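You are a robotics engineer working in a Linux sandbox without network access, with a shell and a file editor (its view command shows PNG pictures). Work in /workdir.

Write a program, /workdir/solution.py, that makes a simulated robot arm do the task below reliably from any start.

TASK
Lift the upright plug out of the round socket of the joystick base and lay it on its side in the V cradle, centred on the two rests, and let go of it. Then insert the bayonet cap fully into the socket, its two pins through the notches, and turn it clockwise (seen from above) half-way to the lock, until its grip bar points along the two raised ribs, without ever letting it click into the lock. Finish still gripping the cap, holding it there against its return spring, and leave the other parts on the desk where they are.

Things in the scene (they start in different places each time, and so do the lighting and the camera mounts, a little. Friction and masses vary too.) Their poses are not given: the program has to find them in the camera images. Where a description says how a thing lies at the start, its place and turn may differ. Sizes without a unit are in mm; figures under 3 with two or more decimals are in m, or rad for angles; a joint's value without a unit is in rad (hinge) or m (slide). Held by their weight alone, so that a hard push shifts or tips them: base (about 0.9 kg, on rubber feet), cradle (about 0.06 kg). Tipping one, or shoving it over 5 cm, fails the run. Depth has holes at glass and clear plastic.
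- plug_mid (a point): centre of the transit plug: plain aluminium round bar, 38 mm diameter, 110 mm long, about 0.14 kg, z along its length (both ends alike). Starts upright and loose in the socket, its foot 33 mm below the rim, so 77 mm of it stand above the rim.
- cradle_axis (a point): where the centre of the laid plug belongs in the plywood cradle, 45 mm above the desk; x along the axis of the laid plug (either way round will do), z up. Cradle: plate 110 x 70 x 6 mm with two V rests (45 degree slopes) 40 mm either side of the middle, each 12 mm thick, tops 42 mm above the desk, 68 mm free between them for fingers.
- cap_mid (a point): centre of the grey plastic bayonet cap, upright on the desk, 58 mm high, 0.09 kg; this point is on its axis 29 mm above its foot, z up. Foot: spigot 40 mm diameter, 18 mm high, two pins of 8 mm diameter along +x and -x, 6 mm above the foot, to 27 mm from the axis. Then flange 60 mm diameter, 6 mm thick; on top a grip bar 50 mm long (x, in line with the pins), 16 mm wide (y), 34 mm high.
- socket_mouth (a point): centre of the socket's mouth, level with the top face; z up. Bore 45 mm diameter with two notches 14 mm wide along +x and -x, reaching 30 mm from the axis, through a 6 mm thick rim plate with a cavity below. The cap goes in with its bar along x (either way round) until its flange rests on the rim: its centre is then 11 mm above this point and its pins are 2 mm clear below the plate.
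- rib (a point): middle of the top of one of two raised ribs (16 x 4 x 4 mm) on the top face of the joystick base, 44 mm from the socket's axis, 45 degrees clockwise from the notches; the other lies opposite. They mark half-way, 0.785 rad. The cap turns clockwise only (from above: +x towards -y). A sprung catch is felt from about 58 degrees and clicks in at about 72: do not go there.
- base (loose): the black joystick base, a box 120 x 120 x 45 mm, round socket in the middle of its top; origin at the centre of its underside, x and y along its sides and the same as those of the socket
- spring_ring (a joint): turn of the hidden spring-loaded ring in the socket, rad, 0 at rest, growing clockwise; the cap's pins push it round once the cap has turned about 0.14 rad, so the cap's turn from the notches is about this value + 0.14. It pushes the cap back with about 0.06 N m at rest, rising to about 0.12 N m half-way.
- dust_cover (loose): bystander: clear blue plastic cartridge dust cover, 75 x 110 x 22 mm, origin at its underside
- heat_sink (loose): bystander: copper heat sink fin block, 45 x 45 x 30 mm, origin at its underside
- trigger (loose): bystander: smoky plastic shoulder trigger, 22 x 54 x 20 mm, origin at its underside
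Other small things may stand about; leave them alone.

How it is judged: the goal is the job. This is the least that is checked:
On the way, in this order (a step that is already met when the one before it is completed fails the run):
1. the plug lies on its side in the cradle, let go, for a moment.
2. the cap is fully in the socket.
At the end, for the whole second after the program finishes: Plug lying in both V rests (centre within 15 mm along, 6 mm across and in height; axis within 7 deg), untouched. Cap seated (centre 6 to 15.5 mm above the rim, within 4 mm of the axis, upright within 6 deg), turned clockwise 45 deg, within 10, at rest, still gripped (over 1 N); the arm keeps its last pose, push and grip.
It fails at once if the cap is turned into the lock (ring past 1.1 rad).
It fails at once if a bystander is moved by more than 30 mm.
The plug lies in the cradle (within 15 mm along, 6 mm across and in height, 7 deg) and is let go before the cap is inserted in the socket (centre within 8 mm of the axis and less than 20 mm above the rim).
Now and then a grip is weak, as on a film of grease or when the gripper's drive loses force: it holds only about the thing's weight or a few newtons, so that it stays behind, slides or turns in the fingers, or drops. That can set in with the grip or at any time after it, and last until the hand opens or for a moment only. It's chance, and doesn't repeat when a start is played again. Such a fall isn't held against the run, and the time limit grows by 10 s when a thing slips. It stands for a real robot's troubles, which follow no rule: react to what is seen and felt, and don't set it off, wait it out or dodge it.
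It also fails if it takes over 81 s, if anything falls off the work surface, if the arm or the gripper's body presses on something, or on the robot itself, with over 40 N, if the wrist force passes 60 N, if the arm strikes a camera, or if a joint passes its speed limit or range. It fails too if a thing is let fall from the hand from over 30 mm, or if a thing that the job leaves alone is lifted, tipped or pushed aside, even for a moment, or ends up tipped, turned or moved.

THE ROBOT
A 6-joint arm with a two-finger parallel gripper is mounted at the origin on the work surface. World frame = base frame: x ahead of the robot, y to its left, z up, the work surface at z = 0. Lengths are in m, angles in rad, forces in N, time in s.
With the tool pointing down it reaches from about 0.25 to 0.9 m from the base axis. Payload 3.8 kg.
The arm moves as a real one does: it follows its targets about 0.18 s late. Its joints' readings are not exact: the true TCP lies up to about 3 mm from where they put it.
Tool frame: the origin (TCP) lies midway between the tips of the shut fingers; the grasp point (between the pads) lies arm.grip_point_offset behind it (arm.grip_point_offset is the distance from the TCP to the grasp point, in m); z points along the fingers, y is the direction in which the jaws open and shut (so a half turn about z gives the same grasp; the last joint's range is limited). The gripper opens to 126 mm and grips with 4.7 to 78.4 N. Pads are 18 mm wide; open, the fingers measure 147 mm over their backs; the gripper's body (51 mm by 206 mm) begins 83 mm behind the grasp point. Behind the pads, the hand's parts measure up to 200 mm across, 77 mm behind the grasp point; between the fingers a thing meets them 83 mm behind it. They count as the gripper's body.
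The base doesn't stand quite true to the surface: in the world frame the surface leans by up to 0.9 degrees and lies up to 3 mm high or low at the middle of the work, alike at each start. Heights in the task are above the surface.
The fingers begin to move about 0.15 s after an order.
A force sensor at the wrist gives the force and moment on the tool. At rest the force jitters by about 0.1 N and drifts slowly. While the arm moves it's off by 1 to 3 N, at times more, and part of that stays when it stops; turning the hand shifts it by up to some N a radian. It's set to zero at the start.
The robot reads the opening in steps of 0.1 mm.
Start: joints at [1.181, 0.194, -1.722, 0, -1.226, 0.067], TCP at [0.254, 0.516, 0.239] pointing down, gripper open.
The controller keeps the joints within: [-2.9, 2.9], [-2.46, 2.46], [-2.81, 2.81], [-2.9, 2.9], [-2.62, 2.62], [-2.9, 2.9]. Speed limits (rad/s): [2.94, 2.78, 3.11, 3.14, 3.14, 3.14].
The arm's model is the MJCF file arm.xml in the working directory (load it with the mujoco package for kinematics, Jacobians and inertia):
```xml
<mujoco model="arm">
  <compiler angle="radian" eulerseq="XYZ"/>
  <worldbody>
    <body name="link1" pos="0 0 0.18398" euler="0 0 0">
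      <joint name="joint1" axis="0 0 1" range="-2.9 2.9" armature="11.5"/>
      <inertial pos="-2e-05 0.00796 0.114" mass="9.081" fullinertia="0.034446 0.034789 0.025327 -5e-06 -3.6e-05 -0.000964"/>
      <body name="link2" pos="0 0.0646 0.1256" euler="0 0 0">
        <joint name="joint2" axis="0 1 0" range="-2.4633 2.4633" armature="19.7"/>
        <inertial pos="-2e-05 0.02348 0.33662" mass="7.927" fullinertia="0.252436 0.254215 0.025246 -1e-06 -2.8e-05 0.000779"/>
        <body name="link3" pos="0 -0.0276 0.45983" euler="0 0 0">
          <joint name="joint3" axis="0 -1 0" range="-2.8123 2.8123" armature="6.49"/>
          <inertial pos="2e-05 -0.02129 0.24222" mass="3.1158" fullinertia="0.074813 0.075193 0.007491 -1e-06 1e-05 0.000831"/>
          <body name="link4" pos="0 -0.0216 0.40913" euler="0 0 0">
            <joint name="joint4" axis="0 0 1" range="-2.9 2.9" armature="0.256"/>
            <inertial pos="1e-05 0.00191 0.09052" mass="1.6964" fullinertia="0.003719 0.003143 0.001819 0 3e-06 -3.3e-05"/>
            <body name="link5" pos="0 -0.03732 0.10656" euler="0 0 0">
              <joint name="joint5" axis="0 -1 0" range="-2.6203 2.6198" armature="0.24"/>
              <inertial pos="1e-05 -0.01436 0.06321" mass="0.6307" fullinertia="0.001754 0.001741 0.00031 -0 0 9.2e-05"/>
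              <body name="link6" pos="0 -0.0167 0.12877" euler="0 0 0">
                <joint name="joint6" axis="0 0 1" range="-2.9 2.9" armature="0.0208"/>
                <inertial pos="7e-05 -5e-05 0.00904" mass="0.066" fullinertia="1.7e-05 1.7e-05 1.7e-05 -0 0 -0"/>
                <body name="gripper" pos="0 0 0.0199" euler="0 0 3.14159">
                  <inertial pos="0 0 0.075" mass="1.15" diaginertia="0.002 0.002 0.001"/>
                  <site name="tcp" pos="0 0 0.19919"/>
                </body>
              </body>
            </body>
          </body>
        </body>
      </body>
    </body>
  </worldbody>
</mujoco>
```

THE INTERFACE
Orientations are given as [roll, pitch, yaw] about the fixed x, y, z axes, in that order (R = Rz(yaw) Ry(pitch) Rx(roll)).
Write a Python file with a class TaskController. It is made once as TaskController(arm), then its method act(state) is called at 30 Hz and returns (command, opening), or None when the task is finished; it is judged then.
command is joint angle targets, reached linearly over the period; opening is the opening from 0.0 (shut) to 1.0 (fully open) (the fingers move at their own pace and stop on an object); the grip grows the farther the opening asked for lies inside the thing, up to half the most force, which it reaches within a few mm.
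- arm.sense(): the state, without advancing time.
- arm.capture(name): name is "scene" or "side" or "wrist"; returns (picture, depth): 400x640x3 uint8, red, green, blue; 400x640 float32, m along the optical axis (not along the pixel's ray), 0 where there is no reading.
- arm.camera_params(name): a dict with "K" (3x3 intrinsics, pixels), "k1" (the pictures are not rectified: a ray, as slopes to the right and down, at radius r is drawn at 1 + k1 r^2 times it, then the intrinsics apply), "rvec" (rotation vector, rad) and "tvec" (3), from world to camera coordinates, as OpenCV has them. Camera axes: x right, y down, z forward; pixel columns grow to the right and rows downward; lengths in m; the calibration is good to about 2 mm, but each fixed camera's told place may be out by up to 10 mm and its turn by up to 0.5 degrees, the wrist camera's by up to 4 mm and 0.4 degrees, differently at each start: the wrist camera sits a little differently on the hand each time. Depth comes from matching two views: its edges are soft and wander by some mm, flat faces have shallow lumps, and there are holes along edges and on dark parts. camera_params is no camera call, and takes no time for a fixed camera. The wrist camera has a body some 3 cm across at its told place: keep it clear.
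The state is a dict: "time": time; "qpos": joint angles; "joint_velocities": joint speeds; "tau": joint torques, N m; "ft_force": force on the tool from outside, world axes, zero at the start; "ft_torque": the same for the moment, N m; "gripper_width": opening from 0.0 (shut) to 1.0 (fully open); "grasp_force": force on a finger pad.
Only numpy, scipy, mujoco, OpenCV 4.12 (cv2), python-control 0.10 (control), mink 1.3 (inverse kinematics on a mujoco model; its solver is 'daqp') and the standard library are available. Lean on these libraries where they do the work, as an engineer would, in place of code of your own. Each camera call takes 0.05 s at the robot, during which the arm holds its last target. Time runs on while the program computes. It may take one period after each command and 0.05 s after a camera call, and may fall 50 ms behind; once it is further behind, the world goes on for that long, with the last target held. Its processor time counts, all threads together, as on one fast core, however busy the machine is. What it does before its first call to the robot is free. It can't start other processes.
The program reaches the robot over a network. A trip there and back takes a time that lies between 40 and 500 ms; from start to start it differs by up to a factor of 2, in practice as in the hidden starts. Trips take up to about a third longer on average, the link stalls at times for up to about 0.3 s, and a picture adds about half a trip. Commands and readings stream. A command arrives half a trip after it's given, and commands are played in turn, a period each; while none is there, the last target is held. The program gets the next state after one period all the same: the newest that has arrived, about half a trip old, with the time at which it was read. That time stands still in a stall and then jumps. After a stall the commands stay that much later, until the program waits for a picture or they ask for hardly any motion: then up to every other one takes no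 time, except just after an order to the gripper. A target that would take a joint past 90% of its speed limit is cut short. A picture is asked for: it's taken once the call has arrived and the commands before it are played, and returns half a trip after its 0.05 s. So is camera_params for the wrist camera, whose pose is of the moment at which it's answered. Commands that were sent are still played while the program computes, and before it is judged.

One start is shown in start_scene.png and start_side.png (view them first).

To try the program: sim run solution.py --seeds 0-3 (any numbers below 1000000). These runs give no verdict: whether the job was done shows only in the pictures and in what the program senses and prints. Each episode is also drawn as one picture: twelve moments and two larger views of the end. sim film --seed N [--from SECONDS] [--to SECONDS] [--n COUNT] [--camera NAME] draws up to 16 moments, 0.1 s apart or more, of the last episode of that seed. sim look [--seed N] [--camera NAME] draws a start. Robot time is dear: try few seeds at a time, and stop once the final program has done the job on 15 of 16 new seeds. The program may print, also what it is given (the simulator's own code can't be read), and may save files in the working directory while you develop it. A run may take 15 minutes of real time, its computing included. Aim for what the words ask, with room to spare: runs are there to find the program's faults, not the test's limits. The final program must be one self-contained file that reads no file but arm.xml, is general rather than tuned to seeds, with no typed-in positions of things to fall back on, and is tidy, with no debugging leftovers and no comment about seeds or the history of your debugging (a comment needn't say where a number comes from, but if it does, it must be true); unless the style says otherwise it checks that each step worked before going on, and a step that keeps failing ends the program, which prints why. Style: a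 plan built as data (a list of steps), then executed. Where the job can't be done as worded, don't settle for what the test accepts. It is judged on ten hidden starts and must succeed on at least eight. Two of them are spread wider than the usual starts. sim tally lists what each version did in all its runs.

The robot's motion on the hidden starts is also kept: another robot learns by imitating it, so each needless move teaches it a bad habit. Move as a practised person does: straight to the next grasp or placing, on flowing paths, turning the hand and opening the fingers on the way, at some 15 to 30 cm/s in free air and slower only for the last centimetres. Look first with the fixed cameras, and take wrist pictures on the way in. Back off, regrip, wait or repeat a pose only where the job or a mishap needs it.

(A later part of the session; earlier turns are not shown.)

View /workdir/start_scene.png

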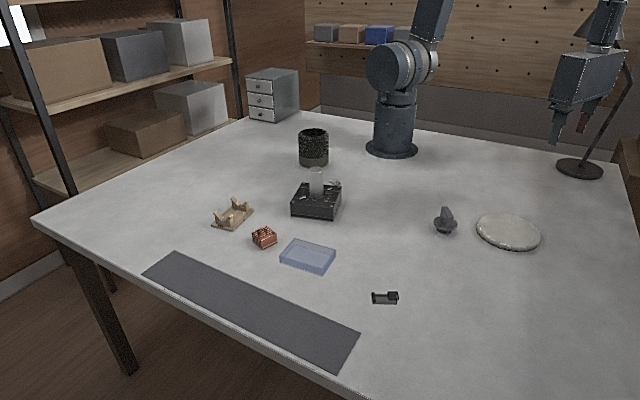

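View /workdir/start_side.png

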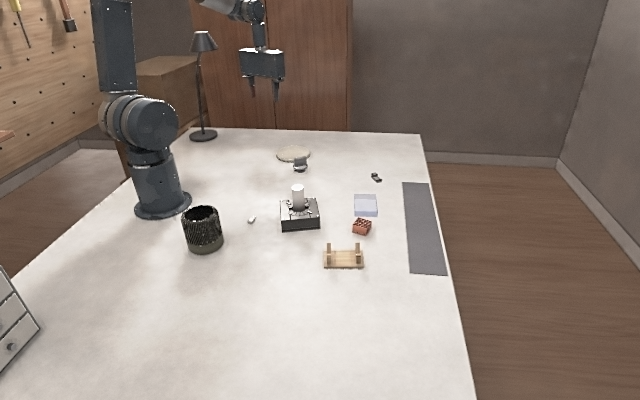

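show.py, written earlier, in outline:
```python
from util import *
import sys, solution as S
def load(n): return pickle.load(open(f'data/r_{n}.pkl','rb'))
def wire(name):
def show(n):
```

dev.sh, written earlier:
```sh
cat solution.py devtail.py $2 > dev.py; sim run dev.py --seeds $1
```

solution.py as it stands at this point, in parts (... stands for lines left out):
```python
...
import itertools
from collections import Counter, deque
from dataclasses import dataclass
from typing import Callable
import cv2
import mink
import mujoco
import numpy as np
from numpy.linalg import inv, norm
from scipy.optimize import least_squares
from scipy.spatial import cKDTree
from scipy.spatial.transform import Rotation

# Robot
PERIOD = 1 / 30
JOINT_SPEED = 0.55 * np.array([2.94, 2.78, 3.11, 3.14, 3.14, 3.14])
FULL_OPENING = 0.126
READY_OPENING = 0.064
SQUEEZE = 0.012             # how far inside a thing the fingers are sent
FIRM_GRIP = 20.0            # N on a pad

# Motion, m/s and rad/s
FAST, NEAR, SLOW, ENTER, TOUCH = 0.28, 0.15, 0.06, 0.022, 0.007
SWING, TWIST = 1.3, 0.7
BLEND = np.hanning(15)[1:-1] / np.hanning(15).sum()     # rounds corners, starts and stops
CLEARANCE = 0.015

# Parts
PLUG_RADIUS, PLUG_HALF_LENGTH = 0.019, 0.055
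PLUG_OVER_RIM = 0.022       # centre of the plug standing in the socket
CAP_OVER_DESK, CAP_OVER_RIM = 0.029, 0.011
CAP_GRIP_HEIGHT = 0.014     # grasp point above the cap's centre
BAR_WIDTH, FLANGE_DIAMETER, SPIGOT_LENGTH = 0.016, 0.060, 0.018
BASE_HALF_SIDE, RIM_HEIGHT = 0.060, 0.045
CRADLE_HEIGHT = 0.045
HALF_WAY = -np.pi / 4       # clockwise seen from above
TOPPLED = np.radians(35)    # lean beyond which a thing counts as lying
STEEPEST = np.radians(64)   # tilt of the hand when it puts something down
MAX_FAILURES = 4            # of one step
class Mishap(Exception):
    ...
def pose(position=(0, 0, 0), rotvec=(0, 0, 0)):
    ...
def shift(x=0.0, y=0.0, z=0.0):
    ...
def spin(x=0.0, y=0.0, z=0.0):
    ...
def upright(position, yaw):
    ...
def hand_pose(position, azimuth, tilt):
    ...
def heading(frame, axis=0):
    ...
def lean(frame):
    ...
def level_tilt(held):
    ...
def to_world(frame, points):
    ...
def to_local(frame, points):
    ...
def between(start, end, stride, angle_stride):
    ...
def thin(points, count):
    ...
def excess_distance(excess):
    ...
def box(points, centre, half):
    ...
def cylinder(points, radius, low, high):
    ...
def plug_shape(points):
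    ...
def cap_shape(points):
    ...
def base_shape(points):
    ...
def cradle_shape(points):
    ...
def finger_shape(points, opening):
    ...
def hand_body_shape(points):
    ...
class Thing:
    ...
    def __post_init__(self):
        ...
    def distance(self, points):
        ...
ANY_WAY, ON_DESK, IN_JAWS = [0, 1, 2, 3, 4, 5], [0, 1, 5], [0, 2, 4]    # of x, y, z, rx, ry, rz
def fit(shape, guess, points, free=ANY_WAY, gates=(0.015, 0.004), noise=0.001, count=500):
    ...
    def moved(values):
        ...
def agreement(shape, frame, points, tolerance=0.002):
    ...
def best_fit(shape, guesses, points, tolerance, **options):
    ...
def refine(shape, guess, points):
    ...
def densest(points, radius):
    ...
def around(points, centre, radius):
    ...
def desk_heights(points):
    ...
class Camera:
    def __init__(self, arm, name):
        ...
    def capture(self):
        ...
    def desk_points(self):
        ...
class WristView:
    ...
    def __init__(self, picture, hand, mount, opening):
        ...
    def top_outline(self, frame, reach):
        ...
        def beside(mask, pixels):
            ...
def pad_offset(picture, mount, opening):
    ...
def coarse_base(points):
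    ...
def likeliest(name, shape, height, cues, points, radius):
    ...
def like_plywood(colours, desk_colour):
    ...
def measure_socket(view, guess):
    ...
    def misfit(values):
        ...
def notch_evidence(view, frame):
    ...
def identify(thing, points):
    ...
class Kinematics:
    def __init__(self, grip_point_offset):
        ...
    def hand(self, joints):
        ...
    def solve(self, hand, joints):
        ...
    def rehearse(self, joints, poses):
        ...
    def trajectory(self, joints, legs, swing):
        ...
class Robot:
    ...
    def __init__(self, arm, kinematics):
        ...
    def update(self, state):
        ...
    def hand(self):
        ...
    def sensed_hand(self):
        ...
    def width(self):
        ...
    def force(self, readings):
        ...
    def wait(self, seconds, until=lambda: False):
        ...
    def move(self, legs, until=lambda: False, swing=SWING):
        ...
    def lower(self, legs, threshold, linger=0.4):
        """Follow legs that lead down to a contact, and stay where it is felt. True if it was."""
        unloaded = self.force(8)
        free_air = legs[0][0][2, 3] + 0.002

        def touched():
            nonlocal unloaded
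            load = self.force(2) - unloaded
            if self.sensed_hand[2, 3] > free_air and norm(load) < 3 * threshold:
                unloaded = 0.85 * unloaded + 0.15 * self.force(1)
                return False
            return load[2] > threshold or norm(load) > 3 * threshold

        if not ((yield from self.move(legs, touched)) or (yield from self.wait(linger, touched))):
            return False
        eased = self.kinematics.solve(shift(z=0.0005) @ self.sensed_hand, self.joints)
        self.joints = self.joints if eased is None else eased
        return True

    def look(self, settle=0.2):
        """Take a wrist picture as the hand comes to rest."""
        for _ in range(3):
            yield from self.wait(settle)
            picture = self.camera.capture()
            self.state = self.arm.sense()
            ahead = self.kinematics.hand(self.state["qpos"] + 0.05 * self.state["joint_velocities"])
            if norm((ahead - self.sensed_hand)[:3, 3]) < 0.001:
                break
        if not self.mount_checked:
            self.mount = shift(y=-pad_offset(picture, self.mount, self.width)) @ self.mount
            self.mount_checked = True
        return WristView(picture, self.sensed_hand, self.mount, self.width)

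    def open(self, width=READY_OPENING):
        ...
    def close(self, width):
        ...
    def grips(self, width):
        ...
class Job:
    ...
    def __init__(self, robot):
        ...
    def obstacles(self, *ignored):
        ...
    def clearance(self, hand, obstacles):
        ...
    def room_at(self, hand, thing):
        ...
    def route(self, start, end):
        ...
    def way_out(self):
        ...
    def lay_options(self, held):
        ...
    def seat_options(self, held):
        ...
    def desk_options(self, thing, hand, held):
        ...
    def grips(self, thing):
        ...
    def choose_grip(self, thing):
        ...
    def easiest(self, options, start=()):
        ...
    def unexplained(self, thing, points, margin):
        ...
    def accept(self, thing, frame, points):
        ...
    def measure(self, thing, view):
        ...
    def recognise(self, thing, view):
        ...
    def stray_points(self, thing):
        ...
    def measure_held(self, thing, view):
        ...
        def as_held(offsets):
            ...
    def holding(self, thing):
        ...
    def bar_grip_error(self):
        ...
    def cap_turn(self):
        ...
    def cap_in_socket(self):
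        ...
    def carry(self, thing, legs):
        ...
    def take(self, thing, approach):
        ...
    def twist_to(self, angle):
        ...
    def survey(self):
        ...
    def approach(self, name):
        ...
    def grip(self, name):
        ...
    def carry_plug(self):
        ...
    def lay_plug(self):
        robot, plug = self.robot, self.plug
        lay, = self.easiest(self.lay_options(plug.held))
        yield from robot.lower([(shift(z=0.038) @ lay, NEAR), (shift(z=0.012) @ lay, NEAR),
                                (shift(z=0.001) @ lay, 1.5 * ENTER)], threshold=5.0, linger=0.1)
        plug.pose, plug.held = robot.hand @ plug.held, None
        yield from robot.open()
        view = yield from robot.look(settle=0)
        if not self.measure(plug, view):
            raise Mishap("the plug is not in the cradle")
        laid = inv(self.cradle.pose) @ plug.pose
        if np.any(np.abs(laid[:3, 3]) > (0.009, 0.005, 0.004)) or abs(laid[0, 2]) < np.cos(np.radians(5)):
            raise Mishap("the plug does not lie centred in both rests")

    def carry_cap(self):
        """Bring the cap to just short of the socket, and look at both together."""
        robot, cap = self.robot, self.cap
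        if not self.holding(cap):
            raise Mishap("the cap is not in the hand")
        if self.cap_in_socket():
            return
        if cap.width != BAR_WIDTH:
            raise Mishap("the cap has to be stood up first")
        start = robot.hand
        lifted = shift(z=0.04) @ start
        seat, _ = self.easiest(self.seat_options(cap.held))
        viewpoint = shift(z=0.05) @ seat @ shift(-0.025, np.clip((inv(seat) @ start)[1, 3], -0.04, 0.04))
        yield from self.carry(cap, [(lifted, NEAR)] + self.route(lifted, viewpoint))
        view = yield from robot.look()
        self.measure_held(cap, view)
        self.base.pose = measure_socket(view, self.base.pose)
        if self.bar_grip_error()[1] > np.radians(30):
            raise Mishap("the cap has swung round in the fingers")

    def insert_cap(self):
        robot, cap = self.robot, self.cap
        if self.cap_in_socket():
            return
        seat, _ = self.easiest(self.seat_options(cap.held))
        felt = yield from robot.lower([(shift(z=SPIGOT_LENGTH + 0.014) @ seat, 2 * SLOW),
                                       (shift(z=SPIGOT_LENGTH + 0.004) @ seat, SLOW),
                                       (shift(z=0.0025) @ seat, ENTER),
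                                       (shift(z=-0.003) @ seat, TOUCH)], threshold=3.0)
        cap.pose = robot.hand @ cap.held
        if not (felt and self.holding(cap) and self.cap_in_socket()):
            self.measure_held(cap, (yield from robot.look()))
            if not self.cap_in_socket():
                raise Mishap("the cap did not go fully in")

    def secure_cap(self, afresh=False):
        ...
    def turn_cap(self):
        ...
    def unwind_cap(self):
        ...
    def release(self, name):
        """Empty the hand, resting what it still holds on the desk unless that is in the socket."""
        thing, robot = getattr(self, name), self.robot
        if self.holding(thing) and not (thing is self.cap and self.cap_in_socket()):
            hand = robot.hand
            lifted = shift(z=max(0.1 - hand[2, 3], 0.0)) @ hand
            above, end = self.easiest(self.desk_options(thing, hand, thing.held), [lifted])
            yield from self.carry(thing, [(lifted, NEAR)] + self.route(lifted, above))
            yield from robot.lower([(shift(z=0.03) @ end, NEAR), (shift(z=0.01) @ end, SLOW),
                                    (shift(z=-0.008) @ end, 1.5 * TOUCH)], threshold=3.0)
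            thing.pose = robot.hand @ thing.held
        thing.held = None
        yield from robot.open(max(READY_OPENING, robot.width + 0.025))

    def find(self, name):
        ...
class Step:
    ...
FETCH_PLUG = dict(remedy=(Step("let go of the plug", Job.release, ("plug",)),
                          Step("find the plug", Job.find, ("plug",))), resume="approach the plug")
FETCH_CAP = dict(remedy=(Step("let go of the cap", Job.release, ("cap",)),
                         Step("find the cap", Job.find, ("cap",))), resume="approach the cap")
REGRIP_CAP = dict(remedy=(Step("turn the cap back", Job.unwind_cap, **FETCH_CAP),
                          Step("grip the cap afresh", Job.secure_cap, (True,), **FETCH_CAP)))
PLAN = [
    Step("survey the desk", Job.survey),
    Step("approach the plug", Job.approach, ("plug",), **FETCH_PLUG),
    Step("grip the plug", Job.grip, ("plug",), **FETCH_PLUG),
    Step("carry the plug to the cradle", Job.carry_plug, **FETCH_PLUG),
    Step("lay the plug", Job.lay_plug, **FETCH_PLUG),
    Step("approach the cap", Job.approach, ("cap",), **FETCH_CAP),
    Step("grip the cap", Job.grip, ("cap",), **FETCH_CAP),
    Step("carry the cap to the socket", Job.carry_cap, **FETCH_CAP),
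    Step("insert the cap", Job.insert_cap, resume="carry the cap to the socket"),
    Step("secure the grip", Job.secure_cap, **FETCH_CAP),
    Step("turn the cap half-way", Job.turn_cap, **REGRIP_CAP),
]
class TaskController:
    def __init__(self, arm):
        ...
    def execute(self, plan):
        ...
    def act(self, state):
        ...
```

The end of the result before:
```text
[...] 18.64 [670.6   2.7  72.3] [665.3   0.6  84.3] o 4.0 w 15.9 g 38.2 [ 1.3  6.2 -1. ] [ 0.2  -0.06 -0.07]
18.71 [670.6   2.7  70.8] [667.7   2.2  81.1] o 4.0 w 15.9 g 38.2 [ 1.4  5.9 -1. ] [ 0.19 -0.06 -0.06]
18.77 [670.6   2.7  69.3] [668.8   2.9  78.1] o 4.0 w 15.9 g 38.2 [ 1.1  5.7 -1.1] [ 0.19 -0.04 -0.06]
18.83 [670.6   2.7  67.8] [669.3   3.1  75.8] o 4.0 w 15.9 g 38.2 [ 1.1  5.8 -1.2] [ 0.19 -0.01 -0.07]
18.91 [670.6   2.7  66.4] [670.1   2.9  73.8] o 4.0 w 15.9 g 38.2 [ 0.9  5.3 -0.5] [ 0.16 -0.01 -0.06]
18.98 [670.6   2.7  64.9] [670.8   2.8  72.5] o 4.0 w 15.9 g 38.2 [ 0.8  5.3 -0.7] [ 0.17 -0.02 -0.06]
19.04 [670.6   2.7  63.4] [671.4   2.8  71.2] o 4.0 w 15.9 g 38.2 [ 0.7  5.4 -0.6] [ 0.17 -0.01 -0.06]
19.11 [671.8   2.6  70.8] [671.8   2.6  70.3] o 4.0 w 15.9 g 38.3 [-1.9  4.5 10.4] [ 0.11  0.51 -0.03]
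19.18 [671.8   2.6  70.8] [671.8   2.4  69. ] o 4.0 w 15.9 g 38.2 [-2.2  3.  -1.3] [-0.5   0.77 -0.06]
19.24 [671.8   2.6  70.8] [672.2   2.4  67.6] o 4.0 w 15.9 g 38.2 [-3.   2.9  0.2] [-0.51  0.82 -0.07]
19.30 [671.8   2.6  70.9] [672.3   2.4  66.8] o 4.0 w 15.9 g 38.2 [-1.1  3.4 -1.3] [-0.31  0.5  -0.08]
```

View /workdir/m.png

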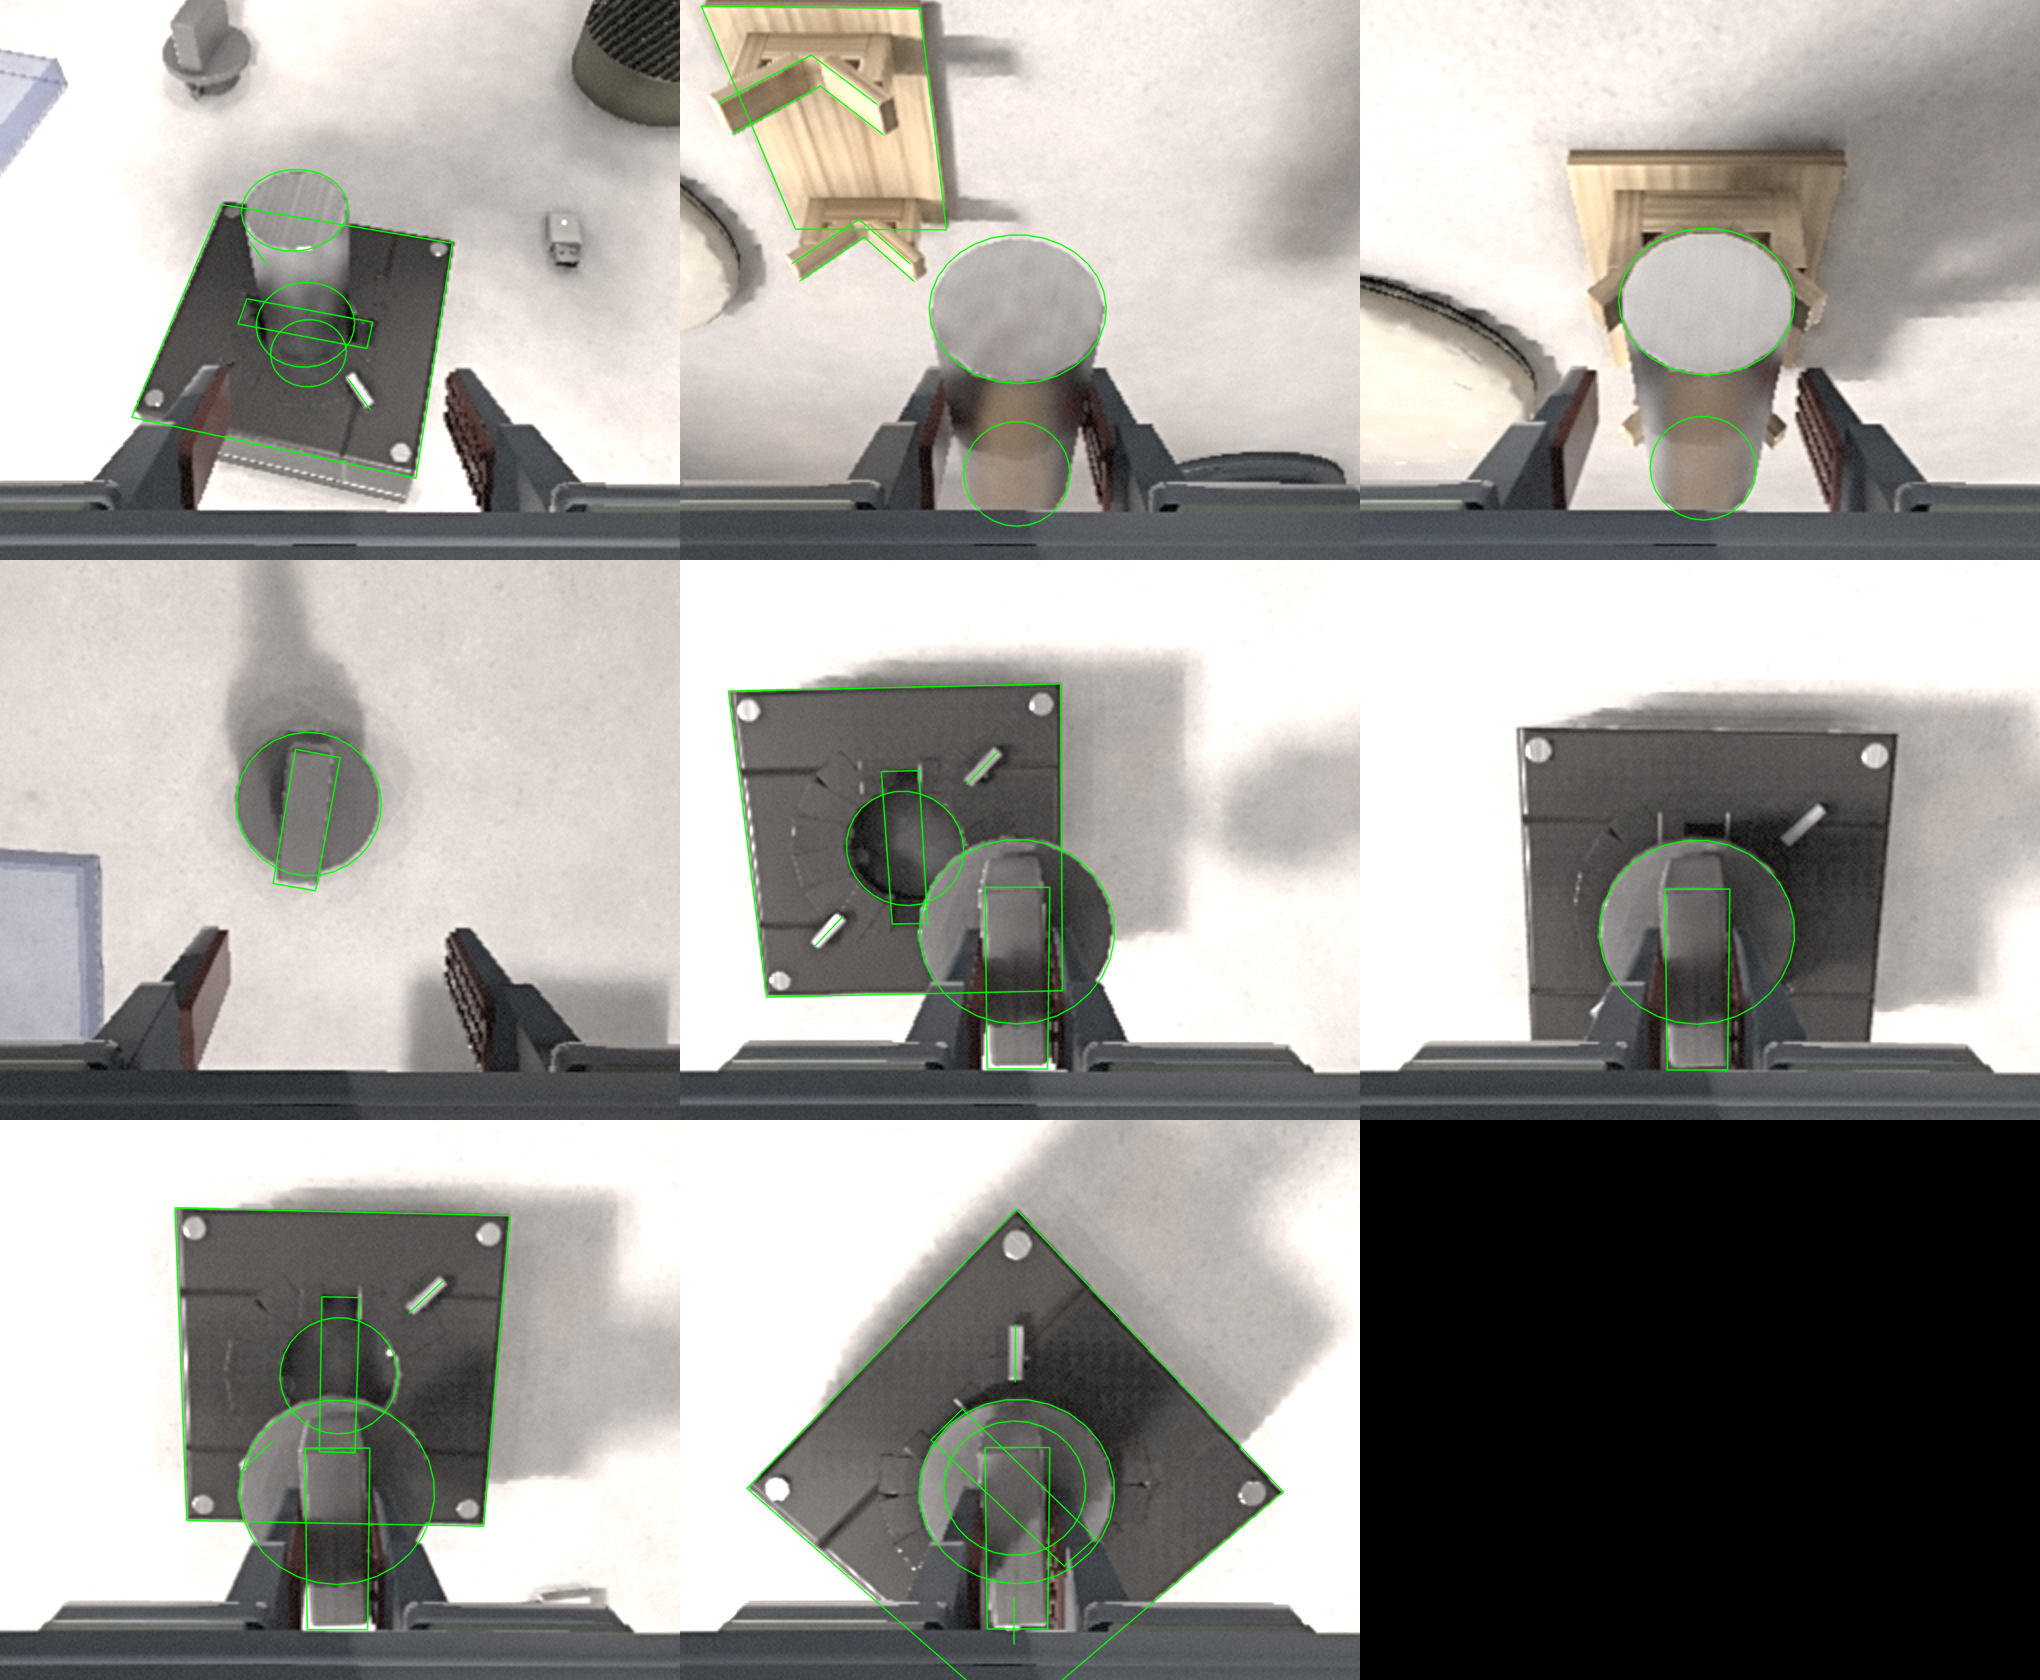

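```bash
cd /workdir; cat > plot.py <<'E'
from show import *
def plot(n,a,b,out='m.png'):
    L=[(s,r) for s,r in load(n)['log'] if r and a<s['time']<b]
    t=np.array([s['time'] for s,r in L]);Q=np.array([s['qpos'] for s,r in L]);C=np.array([r[0] for s,r in L]);T=np.array([s['tau'] for s,r in L])
    o=[]
    for j in range(6):
        im=np.full((240,1500,3),255,'u1');ref=C[np.argmin(abs(t-float(sys.argv[4]))),j]
        for k in range(-12,13,2): cv2.line(im,(0,120+k*10),(1500,120+k*10),(230,230,230),1)
        for x in np.arange(np.ceil(a*2)/2,b,.5): cv2.line(im,(int((x-a)/(b-a)*1500),0),(int((x-a)/(b-a)*1500),240),(200,200,200),1)
        for y,c in(((C[:,j]-ref)*2000,(255,0,0)),((Q[:,j]-ref)*2000,(0,0,255)),((T[:,j]-T[:,j].mean())*(4 if j<3 else 20),(0,160,0))):
            cv2.polylines(im,[np.c_[(t-a)/(b-a)*1500,np.clip(120-y,-999,999)].astype('i4')],False,c,1,cv2.LINE_AA)
        im[0]=0;o.append(im)
    cv2.imwrite(out,np.vstack(o))
plot(sys.argv[1],float(sys.argv[2]),float(sys.argv[3]))
E
python plot.py 6639 17 23.5 21.9; python - <<'E'
from show import *
for n in (6637,6639,6641,6642):
  for c,r,st in load(n)['pics'][2:]:
    R,p=fk(st['qpos']);R2,p2=fk(st['qpos']+st['joint_velocities']*.1);print(n,st['time'],(p2-p)*1e3,st['joint_velocities'].round(3))
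E
```

View /workdir/m.png

```text
6637 4.0167 [ 0.3873 -0.0526 -0.3598] [-0.004  0.021  0.018  0.006 -0.012 -0.015]
6637 8.6667 [-0.1977 -1.4622 -0.905 ] [-0.019  0.028  0.014 -0.016 -0.004  0.018]
6637 10.8083 [-0.1195  0.0267 -0.0538] [-0.001  0.    -0.002  0.001 -0.    -0.001]
6637 14.0583 [ 0.2959 -0.0811 -0.0126] [-0.002 -0.003 -0.005 -0.004  0.012  0.005]
6637 17.4833 [-0.3861 -0.5394 -0.2347] [-0.004 -0.    -0.006 -0.004 -0.005 -0.003]
6637 21.8333 [0.1304 0.1737 0.1679] [ 0.002 -0.003  0.001  0.001  0.002  0.015]
6639 3.7917 [ 0.4012 -0.3366 -0.1352] [-0.008  0.017  0.015 -0.004 -0.011  0.014]
6639 8.4167 [-0.384   1.6479 -0.3231] [ 0.022  0.025  0.025  0.016 -0.019 -0.024]
6639 10.525 [-0.0093 -0.0147 -0.1429] [ 0.     0.001 -0.001 -0.001  0.002  0.   ]
6639 13.625 [-0.4041 -0.5697 -0.4904] [-0.004 -0.001 -0.015 -0.015  0.018  0.018]
6639 17.8083 [-1.1535  1.5125 -0.6529] [ 0.033 -0.    -0.016  0.001 -0.005 -0.059]
6639 19.6667 [-0.8881 -0.0469  0.3371] [ 0.001 -0.003  0.005 -0.    -0.038 -0.001]
6639 20.8667 [0.1679 0.2857 0.0614] [0.002 0.001 0.003 0.006 0.001 0.002]
6639 25.0333 [-0.0463 -0.1024  0.0981] [-0.001 -0.001  0.001 -0.003 -0.005  0.022]
6641 3.7583 [ 0.4418 -0.3375 -0.2219] [-0.008  0.019  0.015 -0.005 -0.008  0.015]
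6641 8.3667 [0.5045 0.0642 0.1204] [ 0.     0.028  0.042  0.004 -0.037 -0.045]
6641 10.4667 [ 0.0299 -0.1825  0.057 ] [-0.002  0.001  0.004 -0.001 -0.002  0.   ]
6641 13.725 [-0.9004  1.0077 -0.9411] [ 0.006 -0.003 -0.022  0.035  0.033 -0.045]
6641 18.3583 [-0.5588 -1.2501 -0.3223] [-0.018  0.002 -0.007 -0.013 -0.002  0.022]
6641 22.5917 [ 0.0084  0.0128 -0.039 ] [-0.     0.001 -0.     0.001  0.001  0.019]
6642 3.6917 [ 0.1734 -0.1493 -0.3368] [-0.007  0.018  0.024  0.011 -0.016  0.018]
6642 8.5167 [-0.6739  2.2431 -0.9105] [ 0.027  0.044  0.033  0.029 -0.034 -0.081]
6642 8.9083 [-0.0378  0.1055 -0.1121] [ 0.003  0.005  0.003 -0.001 -0.003 -0.001]
6642 11.025 [-0.2007  0.3535 -0.1127] [ 0.008  0.002 -0.     0.     0.     0.001]
6642 13.9167 [ 0.289   0.1753 -1.6149] [-0.003  0.029  0.006  0.015  0.013 -0.017]
6642 17.6917 [ 0.3249  1.3009 -0.4295] [ 0.021  0.017  0.015 -0.001 -0.009  0.036]
6642 19.5083 [0.1756 0.1421 0.1386] [ 0.002 -0.001  0.001  0.001  0.002 -0.   ]
6642 20.65 [ 0.4182 -0.112  -0.0351] [-0.001  0.001 -0.    -0.002  0.012  0.002]
6642 24.7583 [ 0.1039 -0.1156  0.0678] [-0.001 -0.     0.001 -0.001  0.001  0.019]
```

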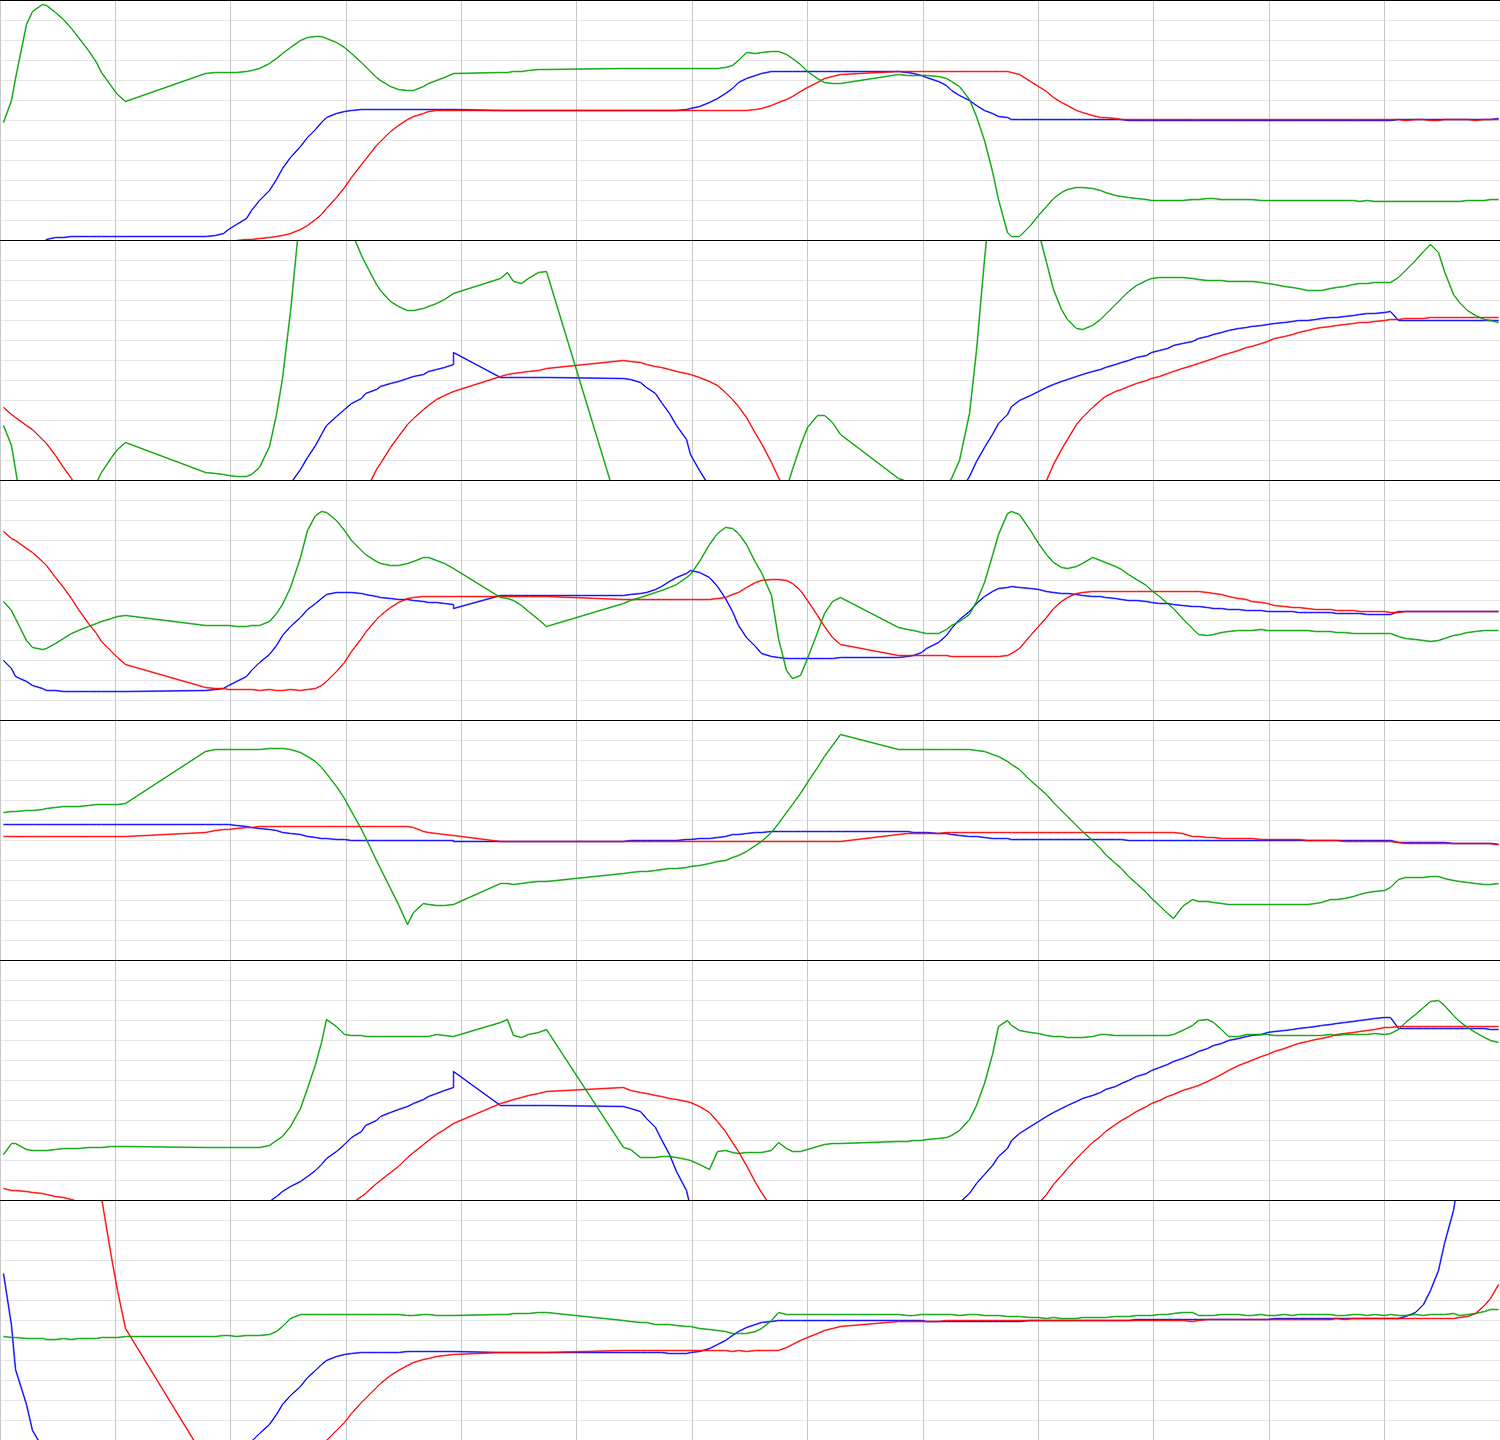

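```bash
cd /workdir; cat > ed.py <<'E'
s=open('solution.py').read()
def rep(a,b):
    global s
    assert s.count(a)==1,(s.count(a),a); s=s.replace(a,b)
def span(a,b,new):
    global s
    i=s.index(a);j=s.index(b,i) if b else len(s);s=s[:i]+new+s[j:]
def save(): open('solution.py','w').write(s)
E
python - <<'E'
from ed import *
rep("FAST, NEAR, SLOW, ENTER, TOUCH = 0.28, 0.15, 0.06, 0.022, 0.007","FAST, NEAR, SLOW, GENTLE, ENTER, CREEP = 0.28, 0.15, 0.06, 0.03, 0.015, 0.004")
rep("FIRM_GRIP = 20.0            # N on a pad\n","FIRM_GRIP = 20.0            # N on a pad\nPICTURE_AGE = 0.12          # s by which a picture is older than the reading that arrives with it\n")
span("    def look(","        if not self.mount_checked",'''    def look(self, settle=0.2, blur=0.003):
        """Take a wrist picture as the hand comes to rest; again if it then moved more than blur."""
        yield from self.wait(settle)
        for _ in range(3):
            picture = self.camera.capture()
            self.state = self.arm.sense()
            hand = self.kinematics.hand(self.state["qpos"] - PICTURE_AGE * self.state["joint_velocities"])
            if norm((hand - self.sensed_hand)[:3, 3]) < blur:
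                break
''')
rep("WristView(picture, self.sensed_hand,","WristView(picture, hand,")
rep("1.5 * ENTER)]","GENTLE)]")
rep("1.5 * TOUCH)]","2 * CREEP)]")
rep("""        viewpoint = shift(z=0.05) @ seat @ shift(-0.025, np.clip((inv(seat) @ start)[1, 3], -0.04, 0.04))
        yield from self.carry(cap, [(lifted, NEAR)] + self.route(lifted, viewpoint))
        view = yield from robot.look()
""","""        yield from self.carry(cap, [(lifted, NEAR)] + self.route(lifted, shift(z=0.055) @ seat))
        view = yield from robot.look(settle=0.3, blur=0.0015)
""")
rep("Bring the cap to just short of the socket","Bring the cap over the socket")
span("        felt = yield from robot.lower(","        cap.pose = robot.hand @ cap.held\n        if not (felt",'''        # Lining up is over well above the mouth, because joints that reverse stick for a moment.
        descent = [(0.045, NEAR), (SPIGOT_LENGTH + 0.012, NEAR), (SPIGOT_LENGTH + 0.004, SLOW),
                   (SPIGOT_LENGTH - 0.004, ENTER), (0.001, GENTLE), (-0.003, CREEP)]
        felt = yield from robot.lower([(shift(z=height) @ seat, speed) for height, speed in descent], threshold=3.0)
''')
rep("free_air = legs[0][0][2, 3] + 0.002","free_air = legs[1][0][2, 3] + 0.002")
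rep('''stay where it is felt. True if it was."""''','''stay where it is felt. True if it was.

        The first two legs lie in free air, where the force sensor's offset is taken.
        """''')
rep("(shift(z=0.01) @ end, SLOW),","(shift(z=0.012) @ end, SLOW),")
save()
E
cat > ins.py <<'E'
from show import *
for n in sys.argv[1:]:
    d=load(n);L=[(s,r) for s,r in d['log'] if r]
    P=np.array([fk(s['qpos'])[1] for s,r in L])*1e3;F=np.array([s['ft_force'] for s,r in L]);C=np.array([fk(r[0])[1] for s,r in L])*1e3
    z=P[-1,2];i=len(P)-1
    while P[i,2]<z+30:i-=1
    ref=C[i+3];f0=F[i-8:i].mean(0)
    k=[j for j in range(i,len(P)) if 10<P[j,2]-z<21]
    print(n,'lat err at mouth %.1f'%np.linalg.norm(P[k,:2]-ref[:2],axis=1).max(),'F mouth %.1f'%np.linalg.norm(F[k]-f0,axis=1).max(),'Fz peak %.1f end %.1f'%((F[i:,2]-f0[2]).max(),F[-1,2]-f0[2]))
E
sh dev.sh 2-7 | tee out.txt | grep -v "done:"; python ins.py $(grep -o 'log [0-9]*' out.txt | cut -c5-)
```

```text
seed 2: ran (23.42 s, 0.52 s of it while the program computed)
  peaks (forces smoothed over 0.04 s; joint_speed as a share of its limit): {'wrist_N': 27.03, 'joint_speed': 0.46}
  printed:
         socket d [-0.   0.1 -5.5] r[ 0.5  0.1 90.7] yaw 162 notch 1.4 -2.2
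         seen True plug [0.502 0.006 0.062] d [-0.  -2.  -5.4] r[-0.6  0.5 -0. ] 
         held plug d [-0.6  0.   0.4] r[ 0.  -0.1  0. ]
         seen True cradle [0.448 0.306 0.044] d [-3.1 -3.3 -1.4] r[-0.3  0.2 -1.1] 
         seen True plug [0.448 0.305 0.043] d [-2.1  0.9  0. ] r[0.2 0.2 0. ] in cradle [ 0.  -0.9 -1.1]
         seen True cap [ 0.556 -0.228  0.029] d [5.9 2.3 0.3] r[ 0.1 -0.4 -1. ] 
         held cap d [ 1.2  0.  -0.3] r[0. 0. 0.]
         socket d [1.7 3.7 3.8] r[ 0.2  0.5 -0.3] yaw 162 notch 1.3 -1.1
         held cap d [0.1 0.  0.1] r[ 0.  -0.1  0. ]
         socket d [-0.8 -1.9  0. ] r[-0.1 -0.2 -0.4] yaw 161 notch 0.2 -1.9
    the job is done
    end turn -43.9 [-0.1  0.7 11.3] r[ -0.1   0.1 -43.9] Fz 14.8 log 10973
seed 3: ran (24.0 s, 0.51 s of it while the program computed)
  peaks (forces smoothed over 0.04 s; joint_speed as a share of its limit): {'wrist_N': 14.24, 'joint_speed': 0.55}
  printed:
         socket d [ 0.2  2.3 -1.9] r[-0.3  0.2 -0.2] yaw 4 notch 0.8 -2.0
         seen True plug [ 0.511 -0.073  0.066] d [-1.1  0.1 -1.3] r[-0.3 -0.1 -0. ] 
         held plug d [-0.3  0.   0.4] r[ 0.  -0.2  0. ]
         seen True cradle [ 0.561 -0.296  0.046] d [-2.9 -1.7  1.4] r[ 0.   0.2 -2.8] 
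         seen True plug [ 0.562 -0.296  0.047] d [ 0.1 -0.6  0.4] r[-179.6    0.    -0.3] in cradle [0.4 0.6 1.1]
         seen True cap [0.514 0.285 0.026] d [ 0.7  2.2 -3.5] r[ 0.4  0.  12. ] 
         held cap d [-1.6  0.   0.7] r[ 0.  -0.8  0. ]
         socket d [-1.3 -3.3  2.3] r[-0.1 -0.2  0.5] yaw 4 notch 1.8 -1.6
         held cap d [-0.   0.   0.1] r[0.  0.4 0. ]
         socket d [ 0.5 -2.5  0.2] r[ 0.  -0.1 -2.6] yaw 2 notch 0.3 -2.0
    the job is done
    end turn -42.4 [-0.1  0.  11.8] r[ -0.6   0.2 137.6] Fz -1.2 log 10974
seed 4: ran (34.73 s, 0.69 s of it while the program computed)
  peaks (forces smoothed over 0.04 s; joint_speed as a share of its limit): {'wrist_N': 20.61, 'joint_speed': 0.55}
  printed:
         socket d [ 1.9 -5.7 -5.6] r[ 0.5 -0.2 89.9] yaw 162 notch 2.4 -1.7
         seen True plug [ 0.669 -0.002  0.062] d [ 6.1 -1.5 -5. ] r[ 0.2  0.5 -0. ] 
      8.6 s  could not carry the plug to the cradle: the plug is askew in the hand
         recognise False [491.1  63.2  51.3] r[  0.    0.1 -69.8] lean 0
         seen True plug [0.491 0.063 0.05 ] d [-0.1  0.4 -0.9] r[ 0.2 -0.8 -0. ] 
         held plug d [-0.3  0.  -0. ] r[ 0.  -0.4  0. ]
         seen True cradle [0.468 0.185 0.04 ] d [ 5.1  1.5 -5.1] r[ 0.2  0.5 -0.5] 
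         seen True plug [0.469 0.184 0.039] d [-1.8  1.   0.6] r[-179.8   -0.    -0.7] in cradle [ 0.6 -1.  -0.8]
         seen True cap [ 0.569 -0.302  0.028] d [ 8.1  1.2 -1.5] r[-0.7  0.1  0.5] 
         held cap d [ 0.8  0.  -1. ] r[ 0.  -0.6  0. ]
         socket d [ 0.3 -1.3  0.2] r[ 0.1  0.5 -0.3] yaw 161 notch 2.5 -1.6
         held cap d [0.1 0.  0.1] r[ 0.  -0.5  0. ]
         socket d [ 0.  -0.1  0.2] r[-0.   0.1  0.1] yaw 161 notch 0.2 -2.0
    the job is done
    end turn -44.8 [-0.8  0.2 11.5] r[ -0.3  -0.3 -44.8] Fz 13.1 log 10977
seed 5: ran (29.12 s, 1.97 s of it while the program computed)
  peaks (forces smoothed over 0.04 s; joint_speed as a share of its limit): {'wrist_N': 3.35, 'joint_speed': 0.52}
  printed:
         socket d [ 3.1  4.4 -3. ] r[-0.2  0.2 -0.7] yaw -9 notch 1.4 -2.0
         seen True plug [0.51  0.103 0.065] d [ 2.9  2.1 -2.4] r[-0.3  0.3  0. ] 
         held plug d [-0.3  0.  -0.1] r[ 0.  -0.3  0. ]
         seen True cradle [0.366 0.274 0.045] d [ 3.9 -0.2 -0.1] r[ 0.2  0.4 -0.3] 
         seen True plug [0.366 0.277 0.038] d [-7.4 -2.5  0.5] r[-179.6    0.    -0.5] in cradle [ 0.5  2.5 -6.4]
     10.0 s  could not lay the plug: the plug does not lie centred in both rests
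         recognise False [366.2 276.8  38.5] r[  5.  -89.6   5. ] lean 90
         seen True plug [0.367 0.277 0.038] d [-0.3  0.2 -1. ] r[-179.8   -0.    -0.8] in cradle [ 1.5  2.7 -6.7]
         held plug d [ 0.2  0.  -0.6] r[ 0.  -0.2  0. ]
         seen True cradle [0.366 0.277 0.038] d [ 0.8  2.9 -6.5] r[-0.   0.1  0.5] 
         seen True plug [0.366 0.278 0.039] d [-0.8 -0.8 -0.2] r[179.7  -0.    0.1] in cradle [-0.2  0.8  0.2]
         seen False cap [ 0.393 -0.185  0.029] d [0. 0. 0.] r[ 0.  0. -0.] 
     20.6 s  could not approach the cap: the cap is not where it was expected
         recognise False [ 393.  -185.4   29. ] r[0.  0.  9.2] lean 0
         seen False cap [ 0.393 -0.185  0.029] d [0. 0. 0.] r[ 0.  0. -0.] 
     23.0 s  could not approach the cap: the cap is not where it was expected
         recognise False [ 393.  -185.4   29. ] r[0.  0.  9.2] lean 0
         seen False cap [ 0.393 -0.185  0.029] d [0. 0. 0.] r[ 0.  0. -0.] 
     25.3 s  could not approach the cap: the cap is not where it was expected
         recognise False [ 393.  -185.4   29. ] r[0.  0.  9.2] lean 0
         seen False cap [ 0.393 -0.185  0.029] d [0. 0. 0.] r[ 0.  0. -0.] 
     27.7 s  could not approach the cap: the cap is not where it was expected
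    giving up: failed 4 times to approach the cap
    end turn 18.7 [ -68.3 -305.8  -14.3] r[ 0.2 -0.2 18.7] Fz 0.2 log 10980
seed 6: ran (11.91 s, 0.94 s of it while the program computed)
  peaks (forces smoothed over 0.04 s; joint_speed as a share of its limit): {'wrist_N': 1.49, 'joint_speed': 0.5}
  printed:
      4.2 s  could not approach the plug: the base's edges are not seen
         recognise False [539.  103.8  67. ] r[0. 0. 0.] lean 0
      6.3 s  could not approach the plug: the base's edges are not seen
         recognise False [539.  103.8  67. ] r[0. 0. 0.] lean 0
      8.5 s  could not approach the plug: the base's edges are not seen
         recognise False [539.  103.8  67. ] r[0. 0. 0.] lean 0
     10.6 s  could not approach the plug: the base's edges are not seen
    giving up: failed 4 times to approach the plug
    end turn 52.6 [  5.9 236.1 -16. ] r[ 0.   0.  52.6] Fz 5.2 log 12571
seed 7: ran (23.03 s, 0.47 s of it while the program computed)
  peaks (forces smoothed over 0.04 s; joint_speed as a share of its limit): {'wrist_N': 19.38, 'joint_speed': 0.53}
  printed:
         socket d [ 7.   0.8 -2.5] r[-0.1  0.5  1.5] yaw -13 notch 1.8 -1.8
         seen True plug [0.462 0.012 0.065] d [ 7.4 -2.5 -2.3] r[0.1 0.2 0. ] 
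         held plug d [-1.   0.   0.6] r[0.  0.2 0. ]
         seen True cradle [0.614 0.166 0.045] d [-5.7 -0.6 -0.5] r[-0.3 -0.2  1.6] 
         seen True plug [0.614 0.165 0.043] d [-2.7  0.9  0.3] r[-179.3   -0.    -0. ] in cradle [-0.3  0.9 -1.7]
         seen True cap [ 0.578 -0.239  0.031] d [10.8  4.1  1.9] r[ 0.  -0.2 -5. ] 
         held cap d [ 0.6  0.  -0.2] r[ 0.  -0.2  0. ]
         socket d [ 0.7 -3.7  2.6] r[-0.4 -0.4  0.7] yaw -12 notch 0.9 -1.0
         held cap d [0.1 0.  0.1] r[ 0.  -0.1  0. ]
         socket d [ 0.1  0.8 -0. ] r[ 0.1 -0.1 -0. ] yaw -12 notch 0.0 -2.0
    the job is done
    end turn -44.7 [ 0.5 -0.3 11.3] r[ -0.   -0.  135.3] Fz 13.7 log 12912
seed 2 drawn, picture: /workdir/pics/film_28_2.png
seed 3 drawn, picture: /workdir/pics/film_28_3.png
seed 4 drawn, picture: /workdir/pics/film_28_4.png
seed 5 drawn, picture: /workdir/pics/film_28_5.png
seed 6 drawn, picture: /workdir/pics/film_28_6.png
seed 7 drawn, picture: /workdir/pics/film_28_7.png
6 run
10973 lat err at mouth 1.5 F mouth 1.1 Fz peak 26.5 end 15.7
10974 lat err at mouth 0.4 F mouth 1.2 Fz peak 13.9 end -0.4
10977 lat err at mouth 1.0 F mouth 2.3 Fz peak 12.9 end 12.9
10980 lat err at mouth 58.2 F mouth 5.6 Fz peak 2.9 end 2.1
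Traceback (most recent call last):
  File "/workdir/ins.py", line 9, in <module>
    print(n,'lat err at mouth %.1f'%np.linalg.norm(P[k,:2]-ref[:2],axis=1).max(),'F mouth %.1f'%np.linalg.norm(F[k]-f0,axis=1).max(),'Fz peak %.1f end %.1f'%((F[i:,2]-f0[2]).max(),F[-1,2]-f0[2]))
                                    ~~~~~~~~~~~~~~~~~~~~~~~~~~~~~~~~~~~~~~~~~~^^
ValueError: zero-size array to reduction operation maximum which has no identity
```

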